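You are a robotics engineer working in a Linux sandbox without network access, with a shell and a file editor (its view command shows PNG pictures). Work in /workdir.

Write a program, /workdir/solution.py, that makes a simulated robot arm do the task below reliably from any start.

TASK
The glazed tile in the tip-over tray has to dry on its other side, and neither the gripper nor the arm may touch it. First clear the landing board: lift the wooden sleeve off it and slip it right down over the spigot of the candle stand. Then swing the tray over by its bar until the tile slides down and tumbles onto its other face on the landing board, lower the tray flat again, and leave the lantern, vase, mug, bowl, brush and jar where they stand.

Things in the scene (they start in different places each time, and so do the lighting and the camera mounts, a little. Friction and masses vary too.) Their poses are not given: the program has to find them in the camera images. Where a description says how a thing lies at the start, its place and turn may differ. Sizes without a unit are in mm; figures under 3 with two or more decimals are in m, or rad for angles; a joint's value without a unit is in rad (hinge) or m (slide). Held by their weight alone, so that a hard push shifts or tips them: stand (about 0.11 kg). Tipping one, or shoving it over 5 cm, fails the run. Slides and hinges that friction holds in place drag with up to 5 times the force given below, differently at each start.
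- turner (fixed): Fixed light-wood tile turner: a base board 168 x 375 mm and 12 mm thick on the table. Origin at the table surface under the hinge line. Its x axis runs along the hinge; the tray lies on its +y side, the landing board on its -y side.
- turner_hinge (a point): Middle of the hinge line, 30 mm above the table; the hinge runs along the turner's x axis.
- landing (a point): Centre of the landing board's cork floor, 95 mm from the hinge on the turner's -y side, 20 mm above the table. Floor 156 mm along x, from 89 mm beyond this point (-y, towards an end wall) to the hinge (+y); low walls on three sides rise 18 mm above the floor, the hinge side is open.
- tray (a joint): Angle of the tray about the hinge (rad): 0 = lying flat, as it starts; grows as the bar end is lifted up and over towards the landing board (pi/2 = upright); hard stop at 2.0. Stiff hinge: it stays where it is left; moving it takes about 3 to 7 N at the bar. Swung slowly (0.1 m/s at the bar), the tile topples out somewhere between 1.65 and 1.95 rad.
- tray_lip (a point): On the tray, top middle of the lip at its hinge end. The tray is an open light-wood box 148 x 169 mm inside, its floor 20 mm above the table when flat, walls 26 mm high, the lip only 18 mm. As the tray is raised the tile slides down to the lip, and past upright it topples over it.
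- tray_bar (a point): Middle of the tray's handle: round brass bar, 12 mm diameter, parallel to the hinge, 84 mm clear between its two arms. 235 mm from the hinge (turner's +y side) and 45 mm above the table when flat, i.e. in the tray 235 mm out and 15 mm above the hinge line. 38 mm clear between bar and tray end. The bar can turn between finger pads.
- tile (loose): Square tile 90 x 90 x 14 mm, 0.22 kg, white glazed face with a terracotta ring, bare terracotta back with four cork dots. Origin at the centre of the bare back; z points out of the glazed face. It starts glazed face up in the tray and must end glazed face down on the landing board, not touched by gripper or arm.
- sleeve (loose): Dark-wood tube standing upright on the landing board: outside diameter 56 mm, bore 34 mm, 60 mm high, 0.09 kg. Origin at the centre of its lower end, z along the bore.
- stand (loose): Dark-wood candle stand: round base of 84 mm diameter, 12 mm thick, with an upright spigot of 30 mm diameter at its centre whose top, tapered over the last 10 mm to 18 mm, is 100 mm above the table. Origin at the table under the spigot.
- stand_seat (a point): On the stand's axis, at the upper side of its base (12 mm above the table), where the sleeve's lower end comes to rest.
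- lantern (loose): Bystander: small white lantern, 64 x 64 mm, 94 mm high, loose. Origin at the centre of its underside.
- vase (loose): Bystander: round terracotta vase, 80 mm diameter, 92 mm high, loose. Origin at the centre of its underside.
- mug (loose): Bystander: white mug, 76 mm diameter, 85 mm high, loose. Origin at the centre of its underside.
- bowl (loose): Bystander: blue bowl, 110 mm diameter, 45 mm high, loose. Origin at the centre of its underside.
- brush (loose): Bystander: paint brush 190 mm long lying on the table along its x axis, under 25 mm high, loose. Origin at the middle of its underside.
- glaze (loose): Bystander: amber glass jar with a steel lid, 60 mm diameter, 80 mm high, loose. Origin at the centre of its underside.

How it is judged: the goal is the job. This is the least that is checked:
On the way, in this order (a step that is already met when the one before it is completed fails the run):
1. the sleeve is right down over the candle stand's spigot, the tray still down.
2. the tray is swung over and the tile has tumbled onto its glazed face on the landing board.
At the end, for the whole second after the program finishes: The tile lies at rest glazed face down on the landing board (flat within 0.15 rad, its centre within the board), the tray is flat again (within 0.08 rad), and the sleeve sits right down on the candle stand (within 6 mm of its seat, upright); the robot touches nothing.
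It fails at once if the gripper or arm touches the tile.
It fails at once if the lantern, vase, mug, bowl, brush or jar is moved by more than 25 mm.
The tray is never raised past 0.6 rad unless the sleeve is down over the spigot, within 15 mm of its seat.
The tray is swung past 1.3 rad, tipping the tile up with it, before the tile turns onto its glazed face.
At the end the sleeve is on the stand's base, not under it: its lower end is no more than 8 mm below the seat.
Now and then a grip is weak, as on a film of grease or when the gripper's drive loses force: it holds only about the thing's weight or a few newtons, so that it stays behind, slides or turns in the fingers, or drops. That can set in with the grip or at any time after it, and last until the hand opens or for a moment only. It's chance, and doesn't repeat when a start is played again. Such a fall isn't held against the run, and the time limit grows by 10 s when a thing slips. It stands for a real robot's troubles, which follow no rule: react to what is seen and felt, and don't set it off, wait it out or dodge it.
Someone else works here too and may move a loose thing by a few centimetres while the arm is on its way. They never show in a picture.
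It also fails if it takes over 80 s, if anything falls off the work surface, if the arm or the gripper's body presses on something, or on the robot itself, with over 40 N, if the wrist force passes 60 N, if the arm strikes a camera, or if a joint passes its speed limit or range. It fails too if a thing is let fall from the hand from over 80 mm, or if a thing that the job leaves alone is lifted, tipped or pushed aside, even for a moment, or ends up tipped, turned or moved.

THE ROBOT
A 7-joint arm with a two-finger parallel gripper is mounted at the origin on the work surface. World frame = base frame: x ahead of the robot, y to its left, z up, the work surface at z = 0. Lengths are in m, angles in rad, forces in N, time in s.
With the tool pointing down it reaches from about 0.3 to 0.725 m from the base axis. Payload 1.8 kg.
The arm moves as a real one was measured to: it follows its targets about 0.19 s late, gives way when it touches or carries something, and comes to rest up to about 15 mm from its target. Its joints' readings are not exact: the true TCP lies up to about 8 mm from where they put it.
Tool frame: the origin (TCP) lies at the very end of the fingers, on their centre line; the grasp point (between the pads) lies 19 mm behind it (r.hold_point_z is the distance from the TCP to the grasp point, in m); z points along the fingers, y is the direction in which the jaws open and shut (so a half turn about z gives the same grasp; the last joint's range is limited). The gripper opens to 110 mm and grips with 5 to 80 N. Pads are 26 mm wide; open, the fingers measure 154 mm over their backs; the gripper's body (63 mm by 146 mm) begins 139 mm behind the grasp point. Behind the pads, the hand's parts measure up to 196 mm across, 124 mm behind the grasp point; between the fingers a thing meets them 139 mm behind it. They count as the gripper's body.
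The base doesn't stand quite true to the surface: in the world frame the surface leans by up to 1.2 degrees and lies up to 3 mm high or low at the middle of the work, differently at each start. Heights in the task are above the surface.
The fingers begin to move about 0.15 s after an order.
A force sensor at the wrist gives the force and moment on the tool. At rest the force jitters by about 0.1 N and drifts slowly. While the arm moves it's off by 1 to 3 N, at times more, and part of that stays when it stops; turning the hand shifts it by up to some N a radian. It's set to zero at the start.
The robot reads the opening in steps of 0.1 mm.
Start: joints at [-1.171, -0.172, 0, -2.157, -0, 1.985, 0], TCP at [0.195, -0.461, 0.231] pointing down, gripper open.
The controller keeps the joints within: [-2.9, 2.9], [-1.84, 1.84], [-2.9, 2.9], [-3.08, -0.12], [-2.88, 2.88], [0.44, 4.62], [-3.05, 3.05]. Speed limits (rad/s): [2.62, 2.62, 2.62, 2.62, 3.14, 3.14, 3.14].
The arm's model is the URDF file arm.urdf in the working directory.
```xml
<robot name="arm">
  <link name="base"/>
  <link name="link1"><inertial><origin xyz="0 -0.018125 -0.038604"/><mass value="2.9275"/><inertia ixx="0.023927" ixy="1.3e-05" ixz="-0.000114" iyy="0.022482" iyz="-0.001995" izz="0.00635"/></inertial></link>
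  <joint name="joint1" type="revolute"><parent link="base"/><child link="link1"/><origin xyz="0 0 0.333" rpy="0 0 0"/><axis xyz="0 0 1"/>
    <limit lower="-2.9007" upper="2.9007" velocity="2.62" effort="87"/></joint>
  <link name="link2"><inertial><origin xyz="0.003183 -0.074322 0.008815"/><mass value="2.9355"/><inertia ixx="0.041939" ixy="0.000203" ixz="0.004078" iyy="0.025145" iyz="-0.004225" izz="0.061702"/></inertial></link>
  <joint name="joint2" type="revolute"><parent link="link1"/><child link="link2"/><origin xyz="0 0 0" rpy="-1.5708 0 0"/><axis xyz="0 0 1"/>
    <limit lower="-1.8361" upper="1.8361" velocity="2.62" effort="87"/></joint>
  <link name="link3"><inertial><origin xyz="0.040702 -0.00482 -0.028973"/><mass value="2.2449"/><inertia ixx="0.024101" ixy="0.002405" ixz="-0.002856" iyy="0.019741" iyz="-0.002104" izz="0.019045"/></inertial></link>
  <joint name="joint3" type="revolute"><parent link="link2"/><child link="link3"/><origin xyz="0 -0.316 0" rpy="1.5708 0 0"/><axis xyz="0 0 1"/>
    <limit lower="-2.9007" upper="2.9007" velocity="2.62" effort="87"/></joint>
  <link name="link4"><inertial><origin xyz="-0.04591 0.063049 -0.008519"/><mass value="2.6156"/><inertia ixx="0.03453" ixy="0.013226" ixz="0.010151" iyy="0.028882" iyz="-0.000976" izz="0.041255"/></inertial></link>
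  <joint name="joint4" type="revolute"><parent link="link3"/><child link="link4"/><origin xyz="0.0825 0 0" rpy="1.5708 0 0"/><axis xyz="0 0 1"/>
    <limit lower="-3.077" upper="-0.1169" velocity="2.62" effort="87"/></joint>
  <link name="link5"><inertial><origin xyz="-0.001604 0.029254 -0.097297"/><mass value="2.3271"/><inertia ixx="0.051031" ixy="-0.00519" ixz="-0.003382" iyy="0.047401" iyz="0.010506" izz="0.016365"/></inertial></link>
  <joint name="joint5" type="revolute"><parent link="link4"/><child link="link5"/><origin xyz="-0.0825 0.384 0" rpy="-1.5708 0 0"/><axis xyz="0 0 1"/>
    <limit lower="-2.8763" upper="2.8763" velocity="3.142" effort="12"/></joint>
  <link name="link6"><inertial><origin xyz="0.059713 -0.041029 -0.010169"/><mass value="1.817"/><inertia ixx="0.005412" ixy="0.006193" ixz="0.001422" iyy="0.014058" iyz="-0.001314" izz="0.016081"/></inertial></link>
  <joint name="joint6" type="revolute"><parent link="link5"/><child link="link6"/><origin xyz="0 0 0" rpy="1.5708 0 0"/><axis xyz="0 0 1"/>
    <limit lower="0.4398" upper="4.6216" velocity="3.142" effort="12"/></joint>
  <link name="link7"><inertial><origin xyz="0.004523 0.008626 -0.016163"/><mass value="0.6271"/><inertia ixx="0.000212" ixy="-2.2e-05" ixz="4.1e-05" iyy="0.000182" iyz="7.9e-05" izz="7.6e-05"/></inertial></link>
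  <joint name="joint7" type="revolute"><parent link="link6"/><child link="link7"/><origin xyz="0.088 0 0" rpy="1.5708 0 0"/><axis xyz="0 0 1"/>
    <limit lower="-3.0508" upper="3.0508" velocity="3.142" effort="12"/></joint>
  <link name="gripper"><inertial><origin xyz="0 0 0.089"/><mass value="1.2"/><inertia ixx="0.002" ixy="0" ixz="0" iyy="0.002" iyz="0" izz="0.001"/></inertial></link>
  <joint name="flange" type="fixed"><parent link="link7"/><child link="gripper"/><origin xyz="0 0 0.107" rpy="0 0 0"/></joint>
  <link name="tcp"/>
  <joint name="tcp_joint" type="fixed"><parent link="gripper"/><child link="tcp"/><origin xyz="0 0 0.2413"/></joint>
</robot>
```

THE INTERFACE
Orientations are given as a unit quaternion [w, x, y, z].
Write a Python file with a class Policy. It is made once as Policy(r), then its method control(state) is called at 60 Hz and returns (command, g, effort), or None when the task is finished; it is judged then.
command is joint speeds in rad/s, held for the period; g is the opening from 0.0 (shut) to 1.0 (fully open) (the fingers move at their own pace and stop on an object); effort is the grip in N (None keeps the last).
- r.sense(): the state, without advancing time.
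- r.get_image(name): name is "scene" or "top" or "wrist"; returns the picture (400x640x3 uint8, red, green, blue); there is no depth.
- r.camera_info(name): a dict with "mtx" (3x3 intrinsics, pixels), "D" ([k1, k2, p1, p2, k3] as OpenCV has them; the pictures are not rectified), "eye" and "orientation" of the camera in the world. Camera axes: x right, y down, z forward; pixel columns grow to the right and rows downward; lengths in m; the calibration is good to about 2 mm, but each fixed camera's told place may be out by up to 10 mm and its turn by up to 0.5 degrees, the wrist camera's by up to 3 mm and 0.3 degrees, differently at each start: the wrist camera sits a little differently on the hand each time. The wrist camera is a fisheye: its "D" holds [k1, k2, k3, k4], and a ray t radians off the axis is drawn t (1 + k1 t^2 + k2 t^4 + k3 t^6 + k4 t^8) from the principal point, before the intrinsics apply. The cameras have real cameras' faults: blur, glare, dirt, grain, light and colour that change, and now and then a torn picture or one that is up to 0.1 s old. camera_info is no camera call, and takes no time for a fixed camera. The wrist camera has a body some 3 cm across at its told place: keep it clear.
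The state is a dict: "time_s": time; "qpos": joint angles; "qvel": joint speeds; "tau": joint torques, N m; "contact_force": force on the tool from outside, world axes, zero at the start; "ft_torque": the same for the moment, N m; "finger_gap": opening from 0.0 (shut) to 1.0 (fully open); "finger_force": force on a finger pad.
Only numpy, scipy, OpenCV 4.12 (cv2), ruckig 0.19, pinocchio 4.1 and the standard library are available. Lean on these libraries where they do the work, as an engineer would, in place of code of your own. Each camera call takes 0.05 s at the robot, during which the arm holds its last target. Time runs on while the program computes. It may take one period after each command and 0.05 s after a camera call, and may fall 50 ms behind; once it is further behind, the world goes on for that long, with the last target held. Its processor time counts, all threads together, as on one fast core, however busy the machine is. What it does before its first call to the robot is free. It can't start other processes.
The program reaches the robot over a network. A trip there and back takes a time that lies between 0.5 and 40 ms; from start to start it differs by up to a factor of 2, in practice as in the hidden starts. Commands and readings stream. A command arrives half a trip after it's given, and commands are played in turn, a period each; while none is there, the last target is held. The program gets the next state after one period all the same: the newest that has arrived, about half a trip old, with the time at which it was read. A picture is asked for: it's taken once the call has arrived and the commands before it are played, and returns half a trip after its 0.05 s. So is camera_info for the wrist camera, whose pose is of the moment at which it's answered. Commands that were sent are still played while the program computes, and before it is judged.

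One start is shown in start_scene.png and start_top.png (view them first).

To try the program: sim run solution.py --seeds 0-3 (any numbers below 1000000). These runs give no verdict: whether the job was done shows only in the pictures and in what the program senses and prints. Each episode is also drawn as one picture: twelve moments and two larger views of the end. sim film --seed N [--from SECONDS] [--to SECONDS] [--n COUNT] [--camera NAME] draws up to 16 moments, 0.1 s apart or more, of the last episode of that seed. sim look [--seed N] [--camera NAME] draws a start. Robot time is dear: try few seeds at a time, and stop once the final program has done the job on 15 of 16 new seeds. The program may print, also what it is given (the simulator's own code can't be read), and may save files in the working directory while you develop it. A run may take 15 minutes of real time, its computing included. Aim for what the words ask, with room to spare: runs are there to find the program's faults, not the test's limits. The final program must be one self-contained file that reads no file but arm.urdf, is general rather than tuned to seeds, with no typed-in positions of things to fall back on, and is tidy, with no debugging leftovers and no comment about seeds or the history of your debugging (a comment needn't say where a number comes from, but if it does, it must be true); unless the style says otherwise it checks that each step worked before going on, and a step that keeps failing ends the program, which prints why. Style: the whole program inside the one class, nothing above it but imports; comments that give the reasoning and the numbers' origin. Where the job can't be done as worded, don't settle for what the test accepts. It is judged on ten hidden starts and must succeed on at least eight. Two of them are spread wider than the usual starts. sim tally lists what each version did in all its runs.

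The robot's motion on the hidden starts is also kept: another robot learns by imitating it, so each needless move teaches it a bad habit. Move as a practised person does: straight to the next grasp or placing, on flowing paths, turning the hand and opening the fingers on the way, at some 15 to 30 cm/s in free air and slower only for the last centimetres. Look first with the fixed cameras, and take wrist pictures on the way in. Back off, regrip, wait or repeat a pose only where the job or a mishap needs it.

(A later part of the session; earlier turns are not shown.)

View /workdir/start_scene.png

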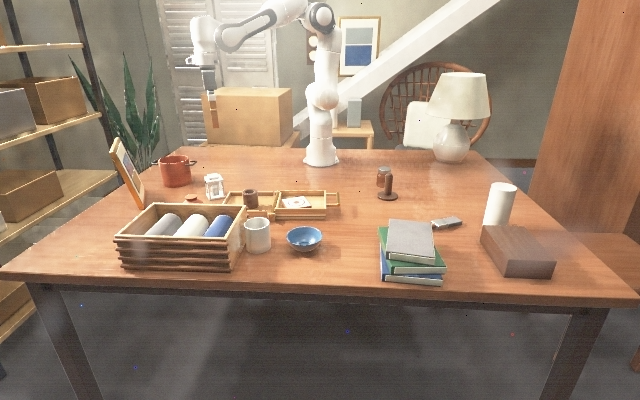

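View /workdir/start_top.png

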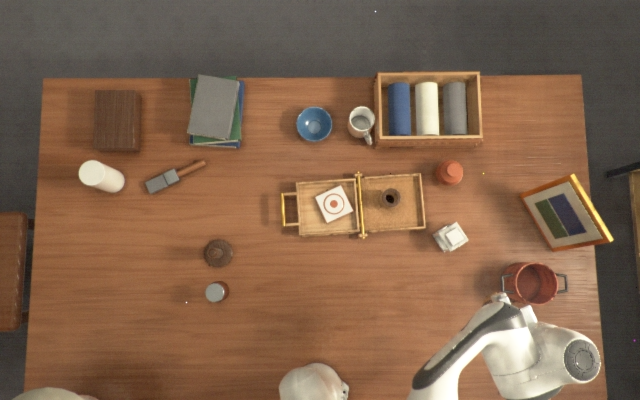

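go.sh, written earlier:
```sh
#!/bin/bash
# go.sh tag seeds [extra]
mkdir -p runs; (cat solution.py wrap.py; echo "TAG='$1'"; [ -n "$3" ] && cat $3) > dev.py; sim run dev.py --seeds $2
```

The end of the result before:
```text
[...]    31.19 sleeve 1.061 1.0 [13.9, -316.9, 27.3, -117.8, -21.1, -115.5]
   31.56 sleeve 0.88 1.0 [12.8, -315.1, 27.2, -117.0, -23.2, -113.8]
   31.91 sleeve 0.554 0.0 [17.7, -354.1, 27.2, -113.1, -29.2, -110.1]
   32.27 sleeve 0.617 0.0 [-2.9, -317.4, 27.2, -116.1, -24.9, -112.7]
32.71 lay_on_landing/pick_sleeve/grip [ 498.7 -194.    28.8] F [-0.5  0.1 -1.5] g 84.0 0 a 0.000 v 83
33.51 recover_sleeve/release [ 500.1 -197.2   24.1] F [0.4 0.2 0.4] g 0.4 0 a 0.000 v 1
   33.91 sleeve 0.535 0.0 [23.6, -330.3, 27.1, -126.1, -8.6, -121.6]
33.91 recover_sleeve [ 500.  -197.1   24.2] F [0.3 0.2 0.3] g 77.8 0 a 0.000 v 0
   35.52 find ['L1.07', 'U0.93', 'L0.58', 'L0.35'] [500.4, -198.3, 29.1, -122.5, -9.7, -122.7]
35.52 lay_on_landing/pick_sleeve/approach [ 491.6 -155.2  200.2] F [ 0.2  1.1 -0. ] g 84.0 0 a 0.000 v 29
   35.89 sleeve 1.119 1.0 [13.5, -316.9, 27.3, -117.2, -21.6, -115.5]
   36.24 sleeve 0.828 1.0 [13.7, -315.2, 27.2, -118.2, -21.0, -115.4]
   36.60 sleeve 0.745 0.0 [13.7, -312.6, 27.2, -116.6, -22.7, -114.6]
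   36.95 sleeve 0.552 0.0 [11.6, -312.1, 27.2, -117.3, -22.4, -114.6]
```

```bash
cd /workdir && sed -n 1,560p solution.py
```

```bash
cd /workdir && sed -n 560,1100p solution.py | head -c 29000
```

```bash
cd /workdir && cat wrap.py inj.py go.sh summ.py rep.py ed.py; sim tally; ls runs
```

```text
from collections import deque
from types import SimpleNamespace

import cv2
import numpy as np
import pinocchio as pin
from ruckig import ControlInterface, InputParameter, OutputParameter, Ruckig, Synchronization
from scipy import ndimage
from scipy.spatial.transform import Rotation


class Policy:
    """Seats the sleeve on the candle stand, then tips the tile over with the tray.

    The fixed cameras find things to a centimetre or two. On the way in, the wrist camera fits each thing's
    outline; as it sees the held sleeve and the stand in one picture, the arm's own errors drop out of the
    insertion. The job is a generator that yields once per control period; a servo turns the hand's
    reference path into joint speeds.
    """

    class GiveUp(Exception):
        """A step kept failing; the message says why."""

    DT = 1 / 60

    # Sizes from the task description, in m.
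    SLEEVE_R, BORE_R, SLEEVE_H = 0.028, 0.017, 0.060
    BASE_R, SEAT_Z, SPIGOT_R, SPIGOT_Z = 0.042, 0.012, 0.015, 0.100
    FLOOR_Z, TILE_H, JAW_SPAN = 0.020, 0.014, 0.110
    TRAY_STOP = 2.0
    HINGE, BAR, LANDING = np.array([0, 0, 0.030]), np.array([0, 0.235, 0.045]), np.array([0, -0.095, 0.020])

    # The turner's wall tops and rods in its own frame, as (from, to, width, is a rod), in mm: from the
    # description, with the widths of walls, arms and hinge rod read off pictures.
    BOARD_PARTS = [((-81, -20, 38), (-81, -187, 38), 6, False), ((81, -20, 38), (81, -187, 38), 6, False),
                   ((-81, -187, 38), (81, -187, 38), 6, False), ((-85, 0, 30), (85, 0, 30), 8, True)]
    TRAY_PARTS = [((-77, 13, 46), (-77, 188, 46), 6, False), ((77, 13, 46), (77, 188, 46), 6, False),
                  ((-77, 188, 46), (77, 188, 46), 6, False), ((-42, 235, 45), (42, 235, 45), 12, True),
                  ((-46, 191, 45), (-46, 229, 45), 9, True), ((46, 191, 45), (46, 229, 45), 9, True)]

    # The arm behaves as springs and dampers at the joints and at the flange, with dry friction and some
    # five periods of delay. These figures are a model that reproduces its logged motion to about 2 mrad.
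    JOINT_K, FLANGE_K = np.diag([40.0, 30, 50, 25, 35, 25, 10]), np.diag([400.0] * 3 + [15] * 3)
    JOINT_D, FLANGE_D = 1.1 * np.diag([4.0, 6, 5, 5, 3, 2, 1]), 1.1 * np.diag([37.0] * 3 + [2] * 3)
    FRICTION, ROTOR_INERTIA, DELAY = np.array([1.0, 1.05, 0.43, 0.72, 0.84, 0.72, 0.34]), 0.1, 5 / 60
    HAND_K = 550.0          # N/m at the hand, roughly, from those springs

    FREE_SPEED = 0.25       # m/s
    TURN_SPEEDS = [1.2, 0.8, 0.8]   # rad/s of yaw, pitch and roll
    CLEAR_Z = 0.130         # 30 mm over the spigot, the tallest thing in the work area
    SLEEVE_GRIP_Z = 0.025   # fingertips over the sleeve's lower end: 7 mm above the landing board's walls
    BAR_DEPTH = 0.024       # bar behind the fingertips: turning, it can roll 12 mm (radius x angle) along the pads
    DOWN = np.diag([1.0, -1, -1])

    def __init__(self, r):
        self.r = r
        self.model = pin.buildModelFromUrdf("arm.urdf")
        self.data = self.model.createData()
        self.tcp, self.flange = self.model.getFrameId("tcp"), self.model.getFrameId("gripper")
        self.lowest, self.highest = self.model.lowerPositionLimit + 0.12, self.model.upperPositionLimit - 0.12
        self.highest[3] = -0.7   # the elbow is straight, and singular, at about -0.47
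        self.log_table = np.log(np.arange(256) + 12).astype(np.float32)
        self.turner_lines = self.centre_lines(self.BOARD_PARTS + self.TRAY_PARTS)
        self.tray_lines = self.centre_lines(self.TRAY_PARTS)
        self.tray_lines[:, :3] -= self.HINGE

        # The path generator works on x, y, z, yaw, pitch and roll of the hand.
        self.otg, self.path, self.path_out = Ruckig(6, self.DT), InputParameter(6), OutputParameter(6)
        self.path.max_acceleration = [0.6, 0.6, 0.6, 3, 2, 2]
        self.path.max_jerk = [3, 3, 3, 15, 10, 10]

        self.force, self.force_zero = np.zeros(3), np.zeros(3)
        self.read(r.sense())
        self.lens = r.camera_info("wrist")
        self.mount = self.hand.inverse() * self.pose_of(self.lens)
        self.q_target = self.state["qpos"].copy()
        self.opening, self.effort = self.JAW_SPAN, 30.0
        self.hold_here(np.zeros(7))
        self.last_picture = -1.0
        self.steps = self.job()

    def control(self, state):
        self.read(state)
        try:
            if np.linalg.norm(self.hand.translation - self.ref[:3]) > 0.12:
                raise self.GiveUp("the hand is held up, far off its path")
            next(self.steps)
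        except StopIteration:
            return None
        except self.GiveUp as reason:
            print(f"Stopped at {self.now:.1f} s: {reason}")
            return None
        return self.servo(), self.opening / self.JAW_SPAN, self.effort

    # ------------------------------------------------------------------ the job

    def job(self):
        self.survey()
        yield from self.seat_sleeve()
        yield from self.tip_tile()

    # ------------------------------------------------------------------ the sleeve

    def seat_sleeve(self):
        """Normally one pass: pick, carry, lower. After a mishap, go on from however the sleeve is found."""
        for _ in range(9):
            if not self.is_upright(self.sleeve):
                if (yield from (self.right_sleeve() if self.ready_for_righting() else self.lay_on_landing())):
                    continue
            elif (yield from self.pick_sleeve(self.upright_grip)):
                for _ in range(3):
                    if not (yield from self.carry_sleeve()):
                        break
                    if (yield from self.lower_sleeve()):
                        return
                else:
                    raise self.GiveUp("the sleeve was stopped on top of the spigot three times")
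            if (yield from self.recover_sleeve()):
                return
        raise self.GiveUp("the sleeve kept slipping or being missed")

    @staticmethod
    def is_upright(pose):
        return abs(pose.rotation[2, 2]) > 0.75

    def upright_grip(self):
        """The hand's pose for taking the standing sleeve from above."""
        return self.clear_of_turner(self.hand_at(self.sleeve.translation - (0, 0, self.SLEEVE_H / 2 - self.SLEEVE_GRIP_Z), self.sleeve_yaw))

    def clear_of_turner(self, grip):
        """Raise a grip over the turner until the fingertips' lower corner is above its walls and the tile."""
        x, y, z = self.turner.actInv(grip.translation)
        if abs(x) < 0.085 and abs(y) < 0.19:
            lowest = z - 0.013 * abs(grip.rotation[2, 0])
            grip.translation[2] += max(0.0, (0.047 if y > 0 else 0.041) - lowest)
        return grip

    def pick_sleeve(self, grip_of):
        self.opening = 0.084
        if not (yield from self.approach(grip_of, self.see_sleeve, 0.085)):
            return False
        if not (yield from self.grip(30.0, 0.048, 0.060)):
            return False
        # The jaws centre the sleeve and square it up; only its place along the pads and its pitch are kept.
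        local = self.hand.inverse() * self.sleeve
        axis = local.rotation[:, 2] * -np.sign(local.rotation[2, 2])
        self.held = pin.SE3(pin.exp3(np.array([0, np.arctan2(-axis[0], -axis[2]), 0])) @ self.DOWN, local.translation * (1, 0, 1))
        self.held_fits, self.picked_at = 0, self.hand.copy()
        return True

    def hand_for_sleeve(self, foot, yaw):
        """The hand's pose that stands the held sleeve with its lower end at a point."""
        upright = self.hand_at(foot, yaw) * pin.SE3(self.DOWN, np.array([0, 0, -self.SLEEVE_H / 2]))
        return upright * self.held.inverse()

    def over_stand(self, height):
        return self.hand_for_sleeve(self.place(self.stand, (0, 0, height)), self.stand_yaw)

    def carry_sleeve(self):
        """Bring the sleeve over the spigot. True once two pictures taken there agree; false if it was lost, or
        had to be put down for a fresh grip."""
        sightings, deadline = deque(maxlen=2), self.now + 9
        while self.now < deadline:
            if self.gap < 0.040:
                return False
            if self.state["finger_force"] < 10 and self.distance(self.picked_at) < 0.02:
                yield from self.set_down(self.picked_at)
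                return False
            if abs(self.held.rotation[0, 2]) > 0.2:
                # It has turned further than the hand can make up for at every place the stand may be.
                yield from self.stand_on_landing()
                return False
            goal = self.over_stand(self.CLEAR_Z)
            away = self.distance(goal)
            self.travel(goal if away > 0.02 else self.over_stand(self.SPIGOT_Z + 0.018))
            if self.ref[2] > goal.translation[2] - 0.02 and self.picture_due(0.15 if away < 0.01 else 0.35 if away < 0.2 else 0.7):
                view = self.wrist_view()
                self.see_held(view, refine=away > 0.06)
                if away < 0.2 and self.see_stand(view, from_side=away > 0.08) and away < 0.012:
                    sightings.append(self.stand.translation.copy())
            if len(sightings) == 2 and np.linalg.norm((sightings[0] - sightings[1])[:2]) < 0.0025 and self.distance(goal, self.hand) < 0.003:
                self.stand.translation = np.mean(sightings, 0)
                return True
            yield
        raise self.GiveUp("the stand could not be made out well enough to line the sleeve up with it")

    def lower_sleeve(self):
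        """Slip the sleeve down the spigot and let go. False if it did not go on; the fingers then stay shut."""
        self.force_zero, entered, deadline = self.force.copy(), False, self.now + 6
        while self.now < deadline:
            height = self.stand.actInv((self.hand * self.held).translation)[2] - self.SLEEVE_H / 2
            # Slowly over the taper and onto the seat. The aim lies 14 mm under the seat, as heights from
            # pictures can be 7 mm out; touch ends the move.
            speed = np.clip(3 * (height - self.SEAT_Z), 0.04, 0.13) if height < self.SPIGOT_Z - 0.01 else 0.05
            self.aim(self.over_stand(self.SEAT_Z - 0.014), speed)
            if not entered and height < self.SPIGOT_Z - 0.025:
                # In a weak grip a sleeve that is stopped slides up the pads with no force to show for it.
                before = self.held.copy()
                self.see_held(self.wrist_view())
                entered = before.translation[2] - self.held.translation[2] < 0.012
                if not entered:
                    break
            if self.gap < 0.040 or self.load[2] > (2.5 if height < self.SEAT_Z + 0.01 else 4) or self.arrived:
                break
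            yield
        self.hold_here(self.trim)
        # Once on the spigot it has 2 mm of play and falls the rest if it slips; but a sleeve that is still
        # held and felt to stop short has jammed.
        if not entered or (self.gap > 0.040 and height > self.SEAT_Z + 0.012):
            return False
        yield from self.release(0.070)
        return True

    def set_down(self, goal):
        """Lower the held sleeve until it is felt to stand."""
        self.force_zero, deadline = self.force.copy(), self.now + 3
        goal = pin.SE3(goal.rotation, goal.translation - (0, 0, 0.003))
        while self.now < deadline and self.gap > 0.040 and self.load[2] < 4:
            above = self.hand.translation[2] - goal.translation[2]
            if above < 0.002:
                break
            self.aim(goal, np.clip(3 * above, 0.05, 0.15))
            yield
        self.hold_here(self.trim)

    def recover_sleeve(self):
        """After a slip or a miss, open the hand and find the sleeve again. True if it is on its seat after all."""
        fell, spot, yaw = self.gap < 0.040 and self.hand.translation[2] > 0.06, self.hand.translation.copy(), self.ref[3]
        self.aim(pin.SE3(self.hand.rotation, self.ref[:3] + 0.25 * np.array(self.path.current_velocity[:3])))
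        yield from self.release(0.084)
        if not fell and self.see_sleeve(self.wrist_view()):
            return False
        # Look from above where it was lost, then from higher up and to either side: the hand hides a lot.
        forward = np.array([np.cos(yaw), np.sin(yaw), 0])
        for shift, height in ((-0.04, 0.2), (-0.13, 0.3), (0.06, 0.3)):
            point = spot[:2] + shift * forward[:2]
            reach = np.linalg.norm(point)
            goal = self.hand_at(np.r_[point * np.clip(reach, 0.33, 0.66) / reach, height], yaw)
            while self.distance(goal) > 0.001 or goal.translation[2] - self.ref[2] > 0.001 or self.turn_left(goal) > 0.01 or self.speed > 0.03:
                self.travel(goal)
                yield
            view = self.wrist_view()
            if self.find_sleeve(view):
                self.sleeve_yaw = self.roomy_yaw(self.sleeve.translation, yaw)
                return False
            if self.see_seated(view):
                return True
        raise self.GiveUp("the sleeve was lost and could not be found again")

    def axis_yaw(self, near):
        """The direction in which the lying sleeve points."""
        return self.nearest_half_turn(np.arctan2(*self.sleeve.rotation[1::-1, 2]), near)

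    def ready_for_righting(self):
        lengthwise = self.yaw_of(self.turner) + np.pi / 2
        off_centre = np.abs(self.turner.actInv(self.sleeve.translation) - self.LANDING)
        return off_centre[0] < 0.028 and off_centre[1] < 0.035 and abs(self.axis_yaw(lengthwise) - lengthwise) < 0.3

    def lay_on_landing(self):
        """Take a fallen sleeve by its ends, which stay free when it has rolled against something, and lay it
        lengthwise in the middle of the landing board, where there is known to be room for righting it."""
        first = self.axis_yaw(np.pi / 2)
        if not (yield from self.pick_sleeve(lambda: self.clear_of_turner(
                self.hand_at(self.sleeve.translation - (0, 0, 0.004), self.axis_yaw(first) - np.pi / 2)))):
            return False
        held = self.hand.inverse() * self.sleeve
        centre = self.hand_at(self.place(self.turner, self.LANDING + (0, 0, self.SLEEVE_R)), self.yaw_of(self.turner))
        return (yield from self.put_on_landing(centre * pin.SE3(np.eye(3), -held.translation), held))

    def right_sleeve(self):
        """A quarter turn: take the lying sleeve with the hand pitched 35 degrees away from the tray, and stand it
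        up with the hand pitched 55 degrees over the tray."""
        def lying_grip():
            grip = self.hand_at(self.sleeve.translation, self.axis_yaw(self.yaw_of(self.turner) + np.pi / 2), np.radians(-35))
            # The tips only 12 mm past the sleeve's axis, so that their lower corner stays 11 mm off the floor.
            return grip * pin.SE3(np.eye(3), np.array([0, 0, 0.012]))

        return (yield from self.pick_sleeve(lying_grip)) and (yield from self.stand_on_landing())
< truncated lines 279-323 >
...lf, bar):
        """The tray's angle for a place of the bar in the turner's frame."""
        return np.arctan2(*(bar - self.HINGE)[:0:-1]) - np.arctan2(*(self.BAR - self.HINGE)[:0:-1])

    def bar_grip(self, angle=None):
        """The hand's pose at the bar: pointing down at every tray angle, so the bar turns between the pads and
        the fingers stay outside the tray's end wall, away from the tile."""
        bar = self.place(self.hinged(self.tray_angle if angle is None else angle), self.BAR)
        return self.hand_at(self.place(self.turner, bar - (0, 0, self.BAR_DEPTH)), self.nearest_half_turn(self.yaw_of(self.turner), 0.0))

    def take_bar(self, look, hover):
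        for _ in range(4):
            # 38 mm between the jaws: 13 mm of play either side of the bar, and the inner finger clears the tray.
            if (yield from self.approach(self.bar_grip, look, hover, opening=0.038)) and (yield from self.grip(50.0, 0.004, 0.016)):
                self.bar_offset = self.hand.translation - self.bar_grip().translation
                return
            yield from self.release(0.038)
            look, hover = self.see_tray, 0.045
        raise self.GiveUp("the tray's bar could not be gripped in four tries")

    def swing_until_done(self, raising, check_tile=False):
        """Swing the tray to one of its stops, taking the bar again if it slips. False if the tile is missing."""
        self.tile_unchecked = check_tile
        for _ in range(5):
            outcome = yield from self.swing(raising)
            if outcome != "slipped":
                return outcome == "done"
            yield from self.release(0.038)
            yield from self.take_bar(self.see_tray, 0.045)
        raise self.GiveUp("the tray's bar slipped five times in one swing")

    def swing(self, raising):
        """Lead the bar along its arc, yielding across it, until the stop is felt: "done", "slipped" or "no tile"."""
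        radius, sign = np.linalg.norm(self.BAR - self.HINGE), 1 if raising else -1
        otg, arc, out = Ruckig(1, self.DT), InputParameter(1), OutputParameter(1)
        arc.control_interface, arc.current_position = ControlInterface.Velocity, [self.tray_angle]
        arc.max_acceleration, arc.max_jerk = [0.5 / radius], [3 / radius]
        offset = self.hand.translation - self.bar_grip().translation
        free_trim, outcome, deadline = self.trim.copy(), None, self.now + 10
        while not outcome:
            bar = self.turner.actInv(self.hand.translation - self.bar_offset) + (0, 0, self.BAR_DEPTH) - self.HINGE
            self.tray_angle = self.angle_of(bar + self.HINGE)
            tangent = self.turner.rotation @ np.cross((1, 0, 0), bar) / np.linalg.norm(bar[1:])
            self.yielding = np.eye(3) - np.outer(tangent, tangent)
            resistance, left = -sign * self.load @ tangent, self.TRAY_STOP - self.tray_angle if raising else self.tray_angle
            if left > 0.2:
                self.drag += 0.05 * (resistance - self.drag)

            # The task's 0.1 m/s while the tile can topple, brisker elsewhere, and softly into either stop.
            lead = arc.current_position[0]
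            pace = (np.interp(lead, (1.2, 1.5, 1.9, 2.0), (0.18, 0.1, 0.1, 0.05)) if raising else np.interp(lead, (0.1, 0.5), (0.05, 0.22)))
            arc.target_velocity = [sign * pace / radius]
            otg.update(arc, out)
            out.pass_to_input(arc)
            pose = self.bar_grip(out.new_position[0])
            self.follow(pin.SE3(pose.rotation, pose.translation + offset))

            # Rolling along the pads takes the hand up to 12 mm off the arc; twice that means the bar has slid.
            if self.gap < 0.003 or self.state["finger_force"] < 15 or abs(np.linalg.norm(bar[1:]) - radius) > 0.026:
                outcome = "slipped"
            elif left < -0.07 or (left < 0.1 and resistance > self.drag + (4 if left < 0.06 else 8)):
                outcome = "done"
            elif np.linalg.norm(self.load) > 48 or self.now > deadline:
                self.hold_here(free_trim)
                yield from self.wait(0.3)
                raise self.GiveUp(f"the tray is stuck at {self.tray_angle:.2f} rad")
            elif self.tile_unchecked and self.tray_angle < 1.25 and self.picture_due(0.2):
                # From here down the tray no longer hides the landing board.
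                self.tile_unchecked = not self.see_tile(self.wrist_view())
                if self.tile_unchecked and self.tray_angle < 0.7:
                    outcome = None if self.see_tile(self.fixed_view("top", 1)) else "no tile"
                    self.tile_unchecked = False
            yield
        self.hold_here(free_trim)
        return outcome

    def leave_tray(self):
        """Let go and draw the fingers up clear of the bar. False if a picture then shows the tray still raised."""
        yield from self.release(0.038)
        goal = pin.SE3(self.hand.rotation, self.hand.translation + (0, 0, 0.06))
        self.aim(goal)
        while not self.arrived:
            yield
        self.tray_angle = 0.0
        return not any(self.see_tray(self.wrist_view()) for _ in range(2)) or self.tray_angle < 0.05

    # ------------------------------------------------------------------ moves shared by the steps

    def wait(self, seconds):
        end = self.now + seconds
        while self.now < end:
            yield

    def travel(self, goal):
        """Head for a goal at its height, straight up at first if the hand is low. It rises the last 35 mm
        faster than it gathers speed sideways, so that corner is cut."""
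        below = goal.translation[2] - self.ref[2]
        if below > 0.035 and (self.distance(goal) > 0.015 or self.turn_left(goal) > 0.2):
            self.path.target_position = [*self.ref[:2], goal.translation[2], *self.ref[3:]]
            self.path.max_velocity = [self.FREE_SPEED] * 3 + self.TURN_SPEEDS
        else:
            self.aim(goal, together=below < -0.02)

    def approach(self, goal_of, look, hover, opening=None):
        """Fly to a grip and sink onto it in one curve, correcting the goal with pictures on the way in.
        False if the thing is not seen there or the fingers land on something."""
        nearby = self.distance(goal_of()) < 0.03
        needed, sinking, misses, deadline = 1 if nearby else 2, False, 0, self.now + 10
        while self.now < deadline and misses < 6:
            goal = goal_of()
            away, above = self.distance(goal), self.hand.translation[2] - goal.translation[2]
            turned = self.turn_left(goal) < 0.2 or (above < 0.03 and away < 0.015)
            if opening and (nearby or self.hand.translation[2] > self.stand.translation[2] + self.SPIGOT_Z + 0.005):
                self.opening = opening
            # The funnel narrows on the way down: the level move always ends before the tips are beside the thing.
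            sinking = needed <= 0 and turned and away < np.interp(above, (hover - 0.035, hover - 0.005), (0.012, 0.035))
            if sinking:
                self.aim(goal, 0.15)
            else:
                self.force_zero = self.force.copy()
                lift = min(hover, self.ref[2] - goal.translation[2]) if nearby and away < 0.012 and turned else hover
                self.travel(pin.SE3(goal.rotation, goal.translation + (0, 0, lift)))
            if away < 0.15 and (above > 0.045 or not sinking) and self.picture_due(0.3):
                seen = look(self.wrist_view())
                needed, misses = needed - seen, 0 if seen else misses + (away < 0.02)
            if sinking and self.load[2] > 8:
                self.hold_here(self.trim)
                return above < 0.008
            if sinking and np.linalg.norm(self.hand.translation - goal.translation) < 0.005 and self.turn_left(goal) < 0.03:
                return True
            yield
        return False

    def grip(self, effort, narrowest, widest):
        """Close the fingers; true if they hold firmly on something of the expected width."""
        self.opening, self.effort, deadline = 0.0, effort, self.now + 0.8
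        while self.now < deadline and self.state["finger_force"] < 0.7 * effort:
            self.force_zero = self.force.copy() if self.gap > widest else self.force_zero
            yield
        return narrowest < self.gap < widest and self.state["finger_force"] >= 0.7 * effort

    def release(self, opening):
        self.opening, deadline = opening, self.now + 0.7
        while self.now < deadline and self.gap < opening - 0.008:
            yield

    # ------------------------------------------------------------------ finding things

    def survey(self):
        """First look, with the fixed cameras: turner, sleeve, stand, and room for the fingers at the stand."""
        for _ in range(3):
            self.top, scene = self.fixed_view("top", 3), self.fixed_view("scene", 1)
            self.turner, turner_share = self.spot_turner(self.top)
            centre = self.turner * pin.SE3(np.eye(3), self.LANDING + (0, 0, self.SLEEVE_H / 2))
            self.sleeve, sleeve_match = self.search(self.top, self.sleeve_outline, [centre], 0.085, centre.rotation[:, :2])
            self.stand, stand_match = self.spot_stand(self.top, scene)
            self.note("survey", turner_share, sleeve_match, stand_match)
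            if turner_share > 0.5 and sleeve_match > 0.08 and stand_match > 0.3:
                break
        else:
            raise self.GiveUp("the turner, the sleeve and the stand were not all found in the first pictures")
        self.turner_fits, self.stand_seen, self.tray_angle = deque(maxlen=3), False, 0.0
        # The sleeve is taken with the turn of the hand that it will need at the stand.
        self.stand_yaw = self.sleeve_yaw = self.roomy_yaw(self.stand.translation, 0.5 * np.arctan2(*self.stand.translation[1::-1]))

    def fixed_view(self, name, count):
        """The median of a few pictures has less grain, and no tear."""
        image = np.median([self.r.get_image(name) for _ in range(count)], axis=0).astype(np.uint8)
        return self.view(image, self.r.camera_info(name), False)

    def wrist_view(self):
        """A wrist picture, with the hand's pose interpolated to the moment at which it was taken."""
        before = self.r.sense()
        image = self.r.get_image("wrist")
        after = self.r.sense()
        share = np.clip(1 - 0.05 / max(after["time_s"] - before["time_s"], 0.05), 0, 1)
        self.last_picture = after["time_s"]
        return self.view(image, self.lens, True, self.hand_pose(before["qpos"] + share * (after["qpos"] - before["qpos"])), self.gap)

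    def picture_due(self, interval):
        return self.now - self.last_picture > interval

    def plan_points(self, z, step):
        """The arm's working area as a grid at one height: x along the rows, y along the columns."""
        x, y = np.meshgrid(np.arange(0.1, 0.9, step), np.arange(-0.72, 0.72, step), indexing="ij")
        return np.stack([x, y, np.full_like(x, z)], -1)

    def spot_turner(self, top):
        """The wall tops are thin light lines: correlate a drawing of them with the plan view at every turn."""
        step, half = 0.005, 52
        points = self.plan_points(0.042, step)
        green = self.sample(top.log, self.project(top, points))[..., 1]
        ridges = np.clip(green - cv2.GaussianBlur(green, (0, 0), 1.6), -0.06, 0.06)
        found = []
        for yaw in np.radians(np.arange(-180, 180, 3)):
            turn, drawing = pin.exp3(np.array([0, 0, yaw])), np.zeros((2 * half + 1, 2 * half + 1), np.uint8)
            for part in self.BOARD_PARTS + self.TRAY_PARTS:
                ends = np.round(16 * (half + (np.array(part[:2]) @ turn.T)[:, 1::-1] / 1000 / step)).astype(np.int32)
                cv2.polylines(drawing, [ends], False, 255, 1, cv2.LINE_AA, 4)
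            _, score, _, (column, row) = cv2.minMaxLoc(cv2.matchTemplate(ridges, drawing / np.float32(drawing.sum()), cv2.TM_CCORR))
            found.append((score, pin.SE3(turn, points[row + half, column + half] * (1, 1, 0))))
        pose = max(found, key=lambda item: item[0])[1]
        return self.fit(top, self.turner_outline, pose, (0.005, 0.005, 1e-4, 1e-4, 1e-4, 0.03), (1.5, 1.5, 1))

    def spot_stand(self, top, scene):
        """A dark disc from above. Round shadows look much the same, so the side view must show a spigot there too."""
        points = self.plan_points(0.0, 0.003).reshape(-1, 3)
        reach, local = np.linalg.norm(points, axis=1), self.place(self.turner.inverse(), points)
        points = points[(reach > 0.28) & (reach < 0.8) & ((np.abs(local[:, 0]) > 0.11) | (np.abs(local[:, 1]) > 0.215))]
        origin = pin.SE3(np.eye(3), top.camera.translation * (1, 1, 0))
        discs = np.concatenate([self.match(top, lambda eye: self.ring(self.BASE_R, 0.008, 24), origin, part - origin.translation)
                                for part in np.array_split(points, 8)])
        found = []
        for _ in range(8):
            point = points[np.argmax(discs)]
            discs[np.linalg.norm(points - point, axis=1) < 0.03] = -1
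            pose, disc = self.search(top, self.stand_outline, [pin.SE3(np.eye(3), point)], 0.008, np.eye(3)[:, :2])
            sideways = np.cross((0, 0, 1), point - scene.camera.translation)
            sideways /= np.linalg.norm(sideways)
            # The two cameras' errors can put the spigot up to about 25 mm from where it is expected.
            spigot = (pose.translation + self.grid(0.025, 0.004, np.column_stack([sideways, (0, 0, 0.5)]))[:, None]
                      + np.linspace((0, 0, 0.05), (0, 0, 0.09), 5))
            red = {side: self.sample(scene.log, self.project(scene, spigot + side * sideways))[..., 0] for side in (-0.022, -0.006, 0.006, 0.022)}
            darker = np.minimum(red[-0.022], red[0.022]) - np.maximum(red[-0.006], red[0.006])
            found.append((pose, disc + np.clip(darker, -0.25, 0.25).mean(1).max()))
        self.note("stands", sorted(round(float(f[1]), 2) for f in found)[::-1])
        return max(found, key=lambda item: item[1])

    def roomy_yaw(self, centre, preferred):
        """The hand's turn that keeps the fingers furthest from the neighbours of a spot. In the first top picture
        bystanders differ from the table in colour, which shadows hardly do."""
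        angles = np.radians(np.arange(0, 360, 5))
        radii = np.arange(0.054, 0.12, 0.004)
        points = np.r_[centre[:2], 0.055] + radii[:, None, None] * np.column_stack([-np.sin(angles), np.cos(angles), 0 * angles])
        tint = np.diff(cv2.blur(self.sample(self.top.log, self.project(self.top, points)), (2, 2)), axis=2)
        odd = np.clip((np.linalg.norm(tint - np.median(tint, (0, 1)), axis=2) - 0.08) / 0.1, 0, 1)
        odd[np.linalg.norm((points - self.stand.translation)[..., :2], axis=2) < self.BASE_R] = 1
        crowding = ndimage.gaussian_filter1d(np.average(odd, 0, np.exp(-radii / 0.02)), 4, mode="wrap")
```

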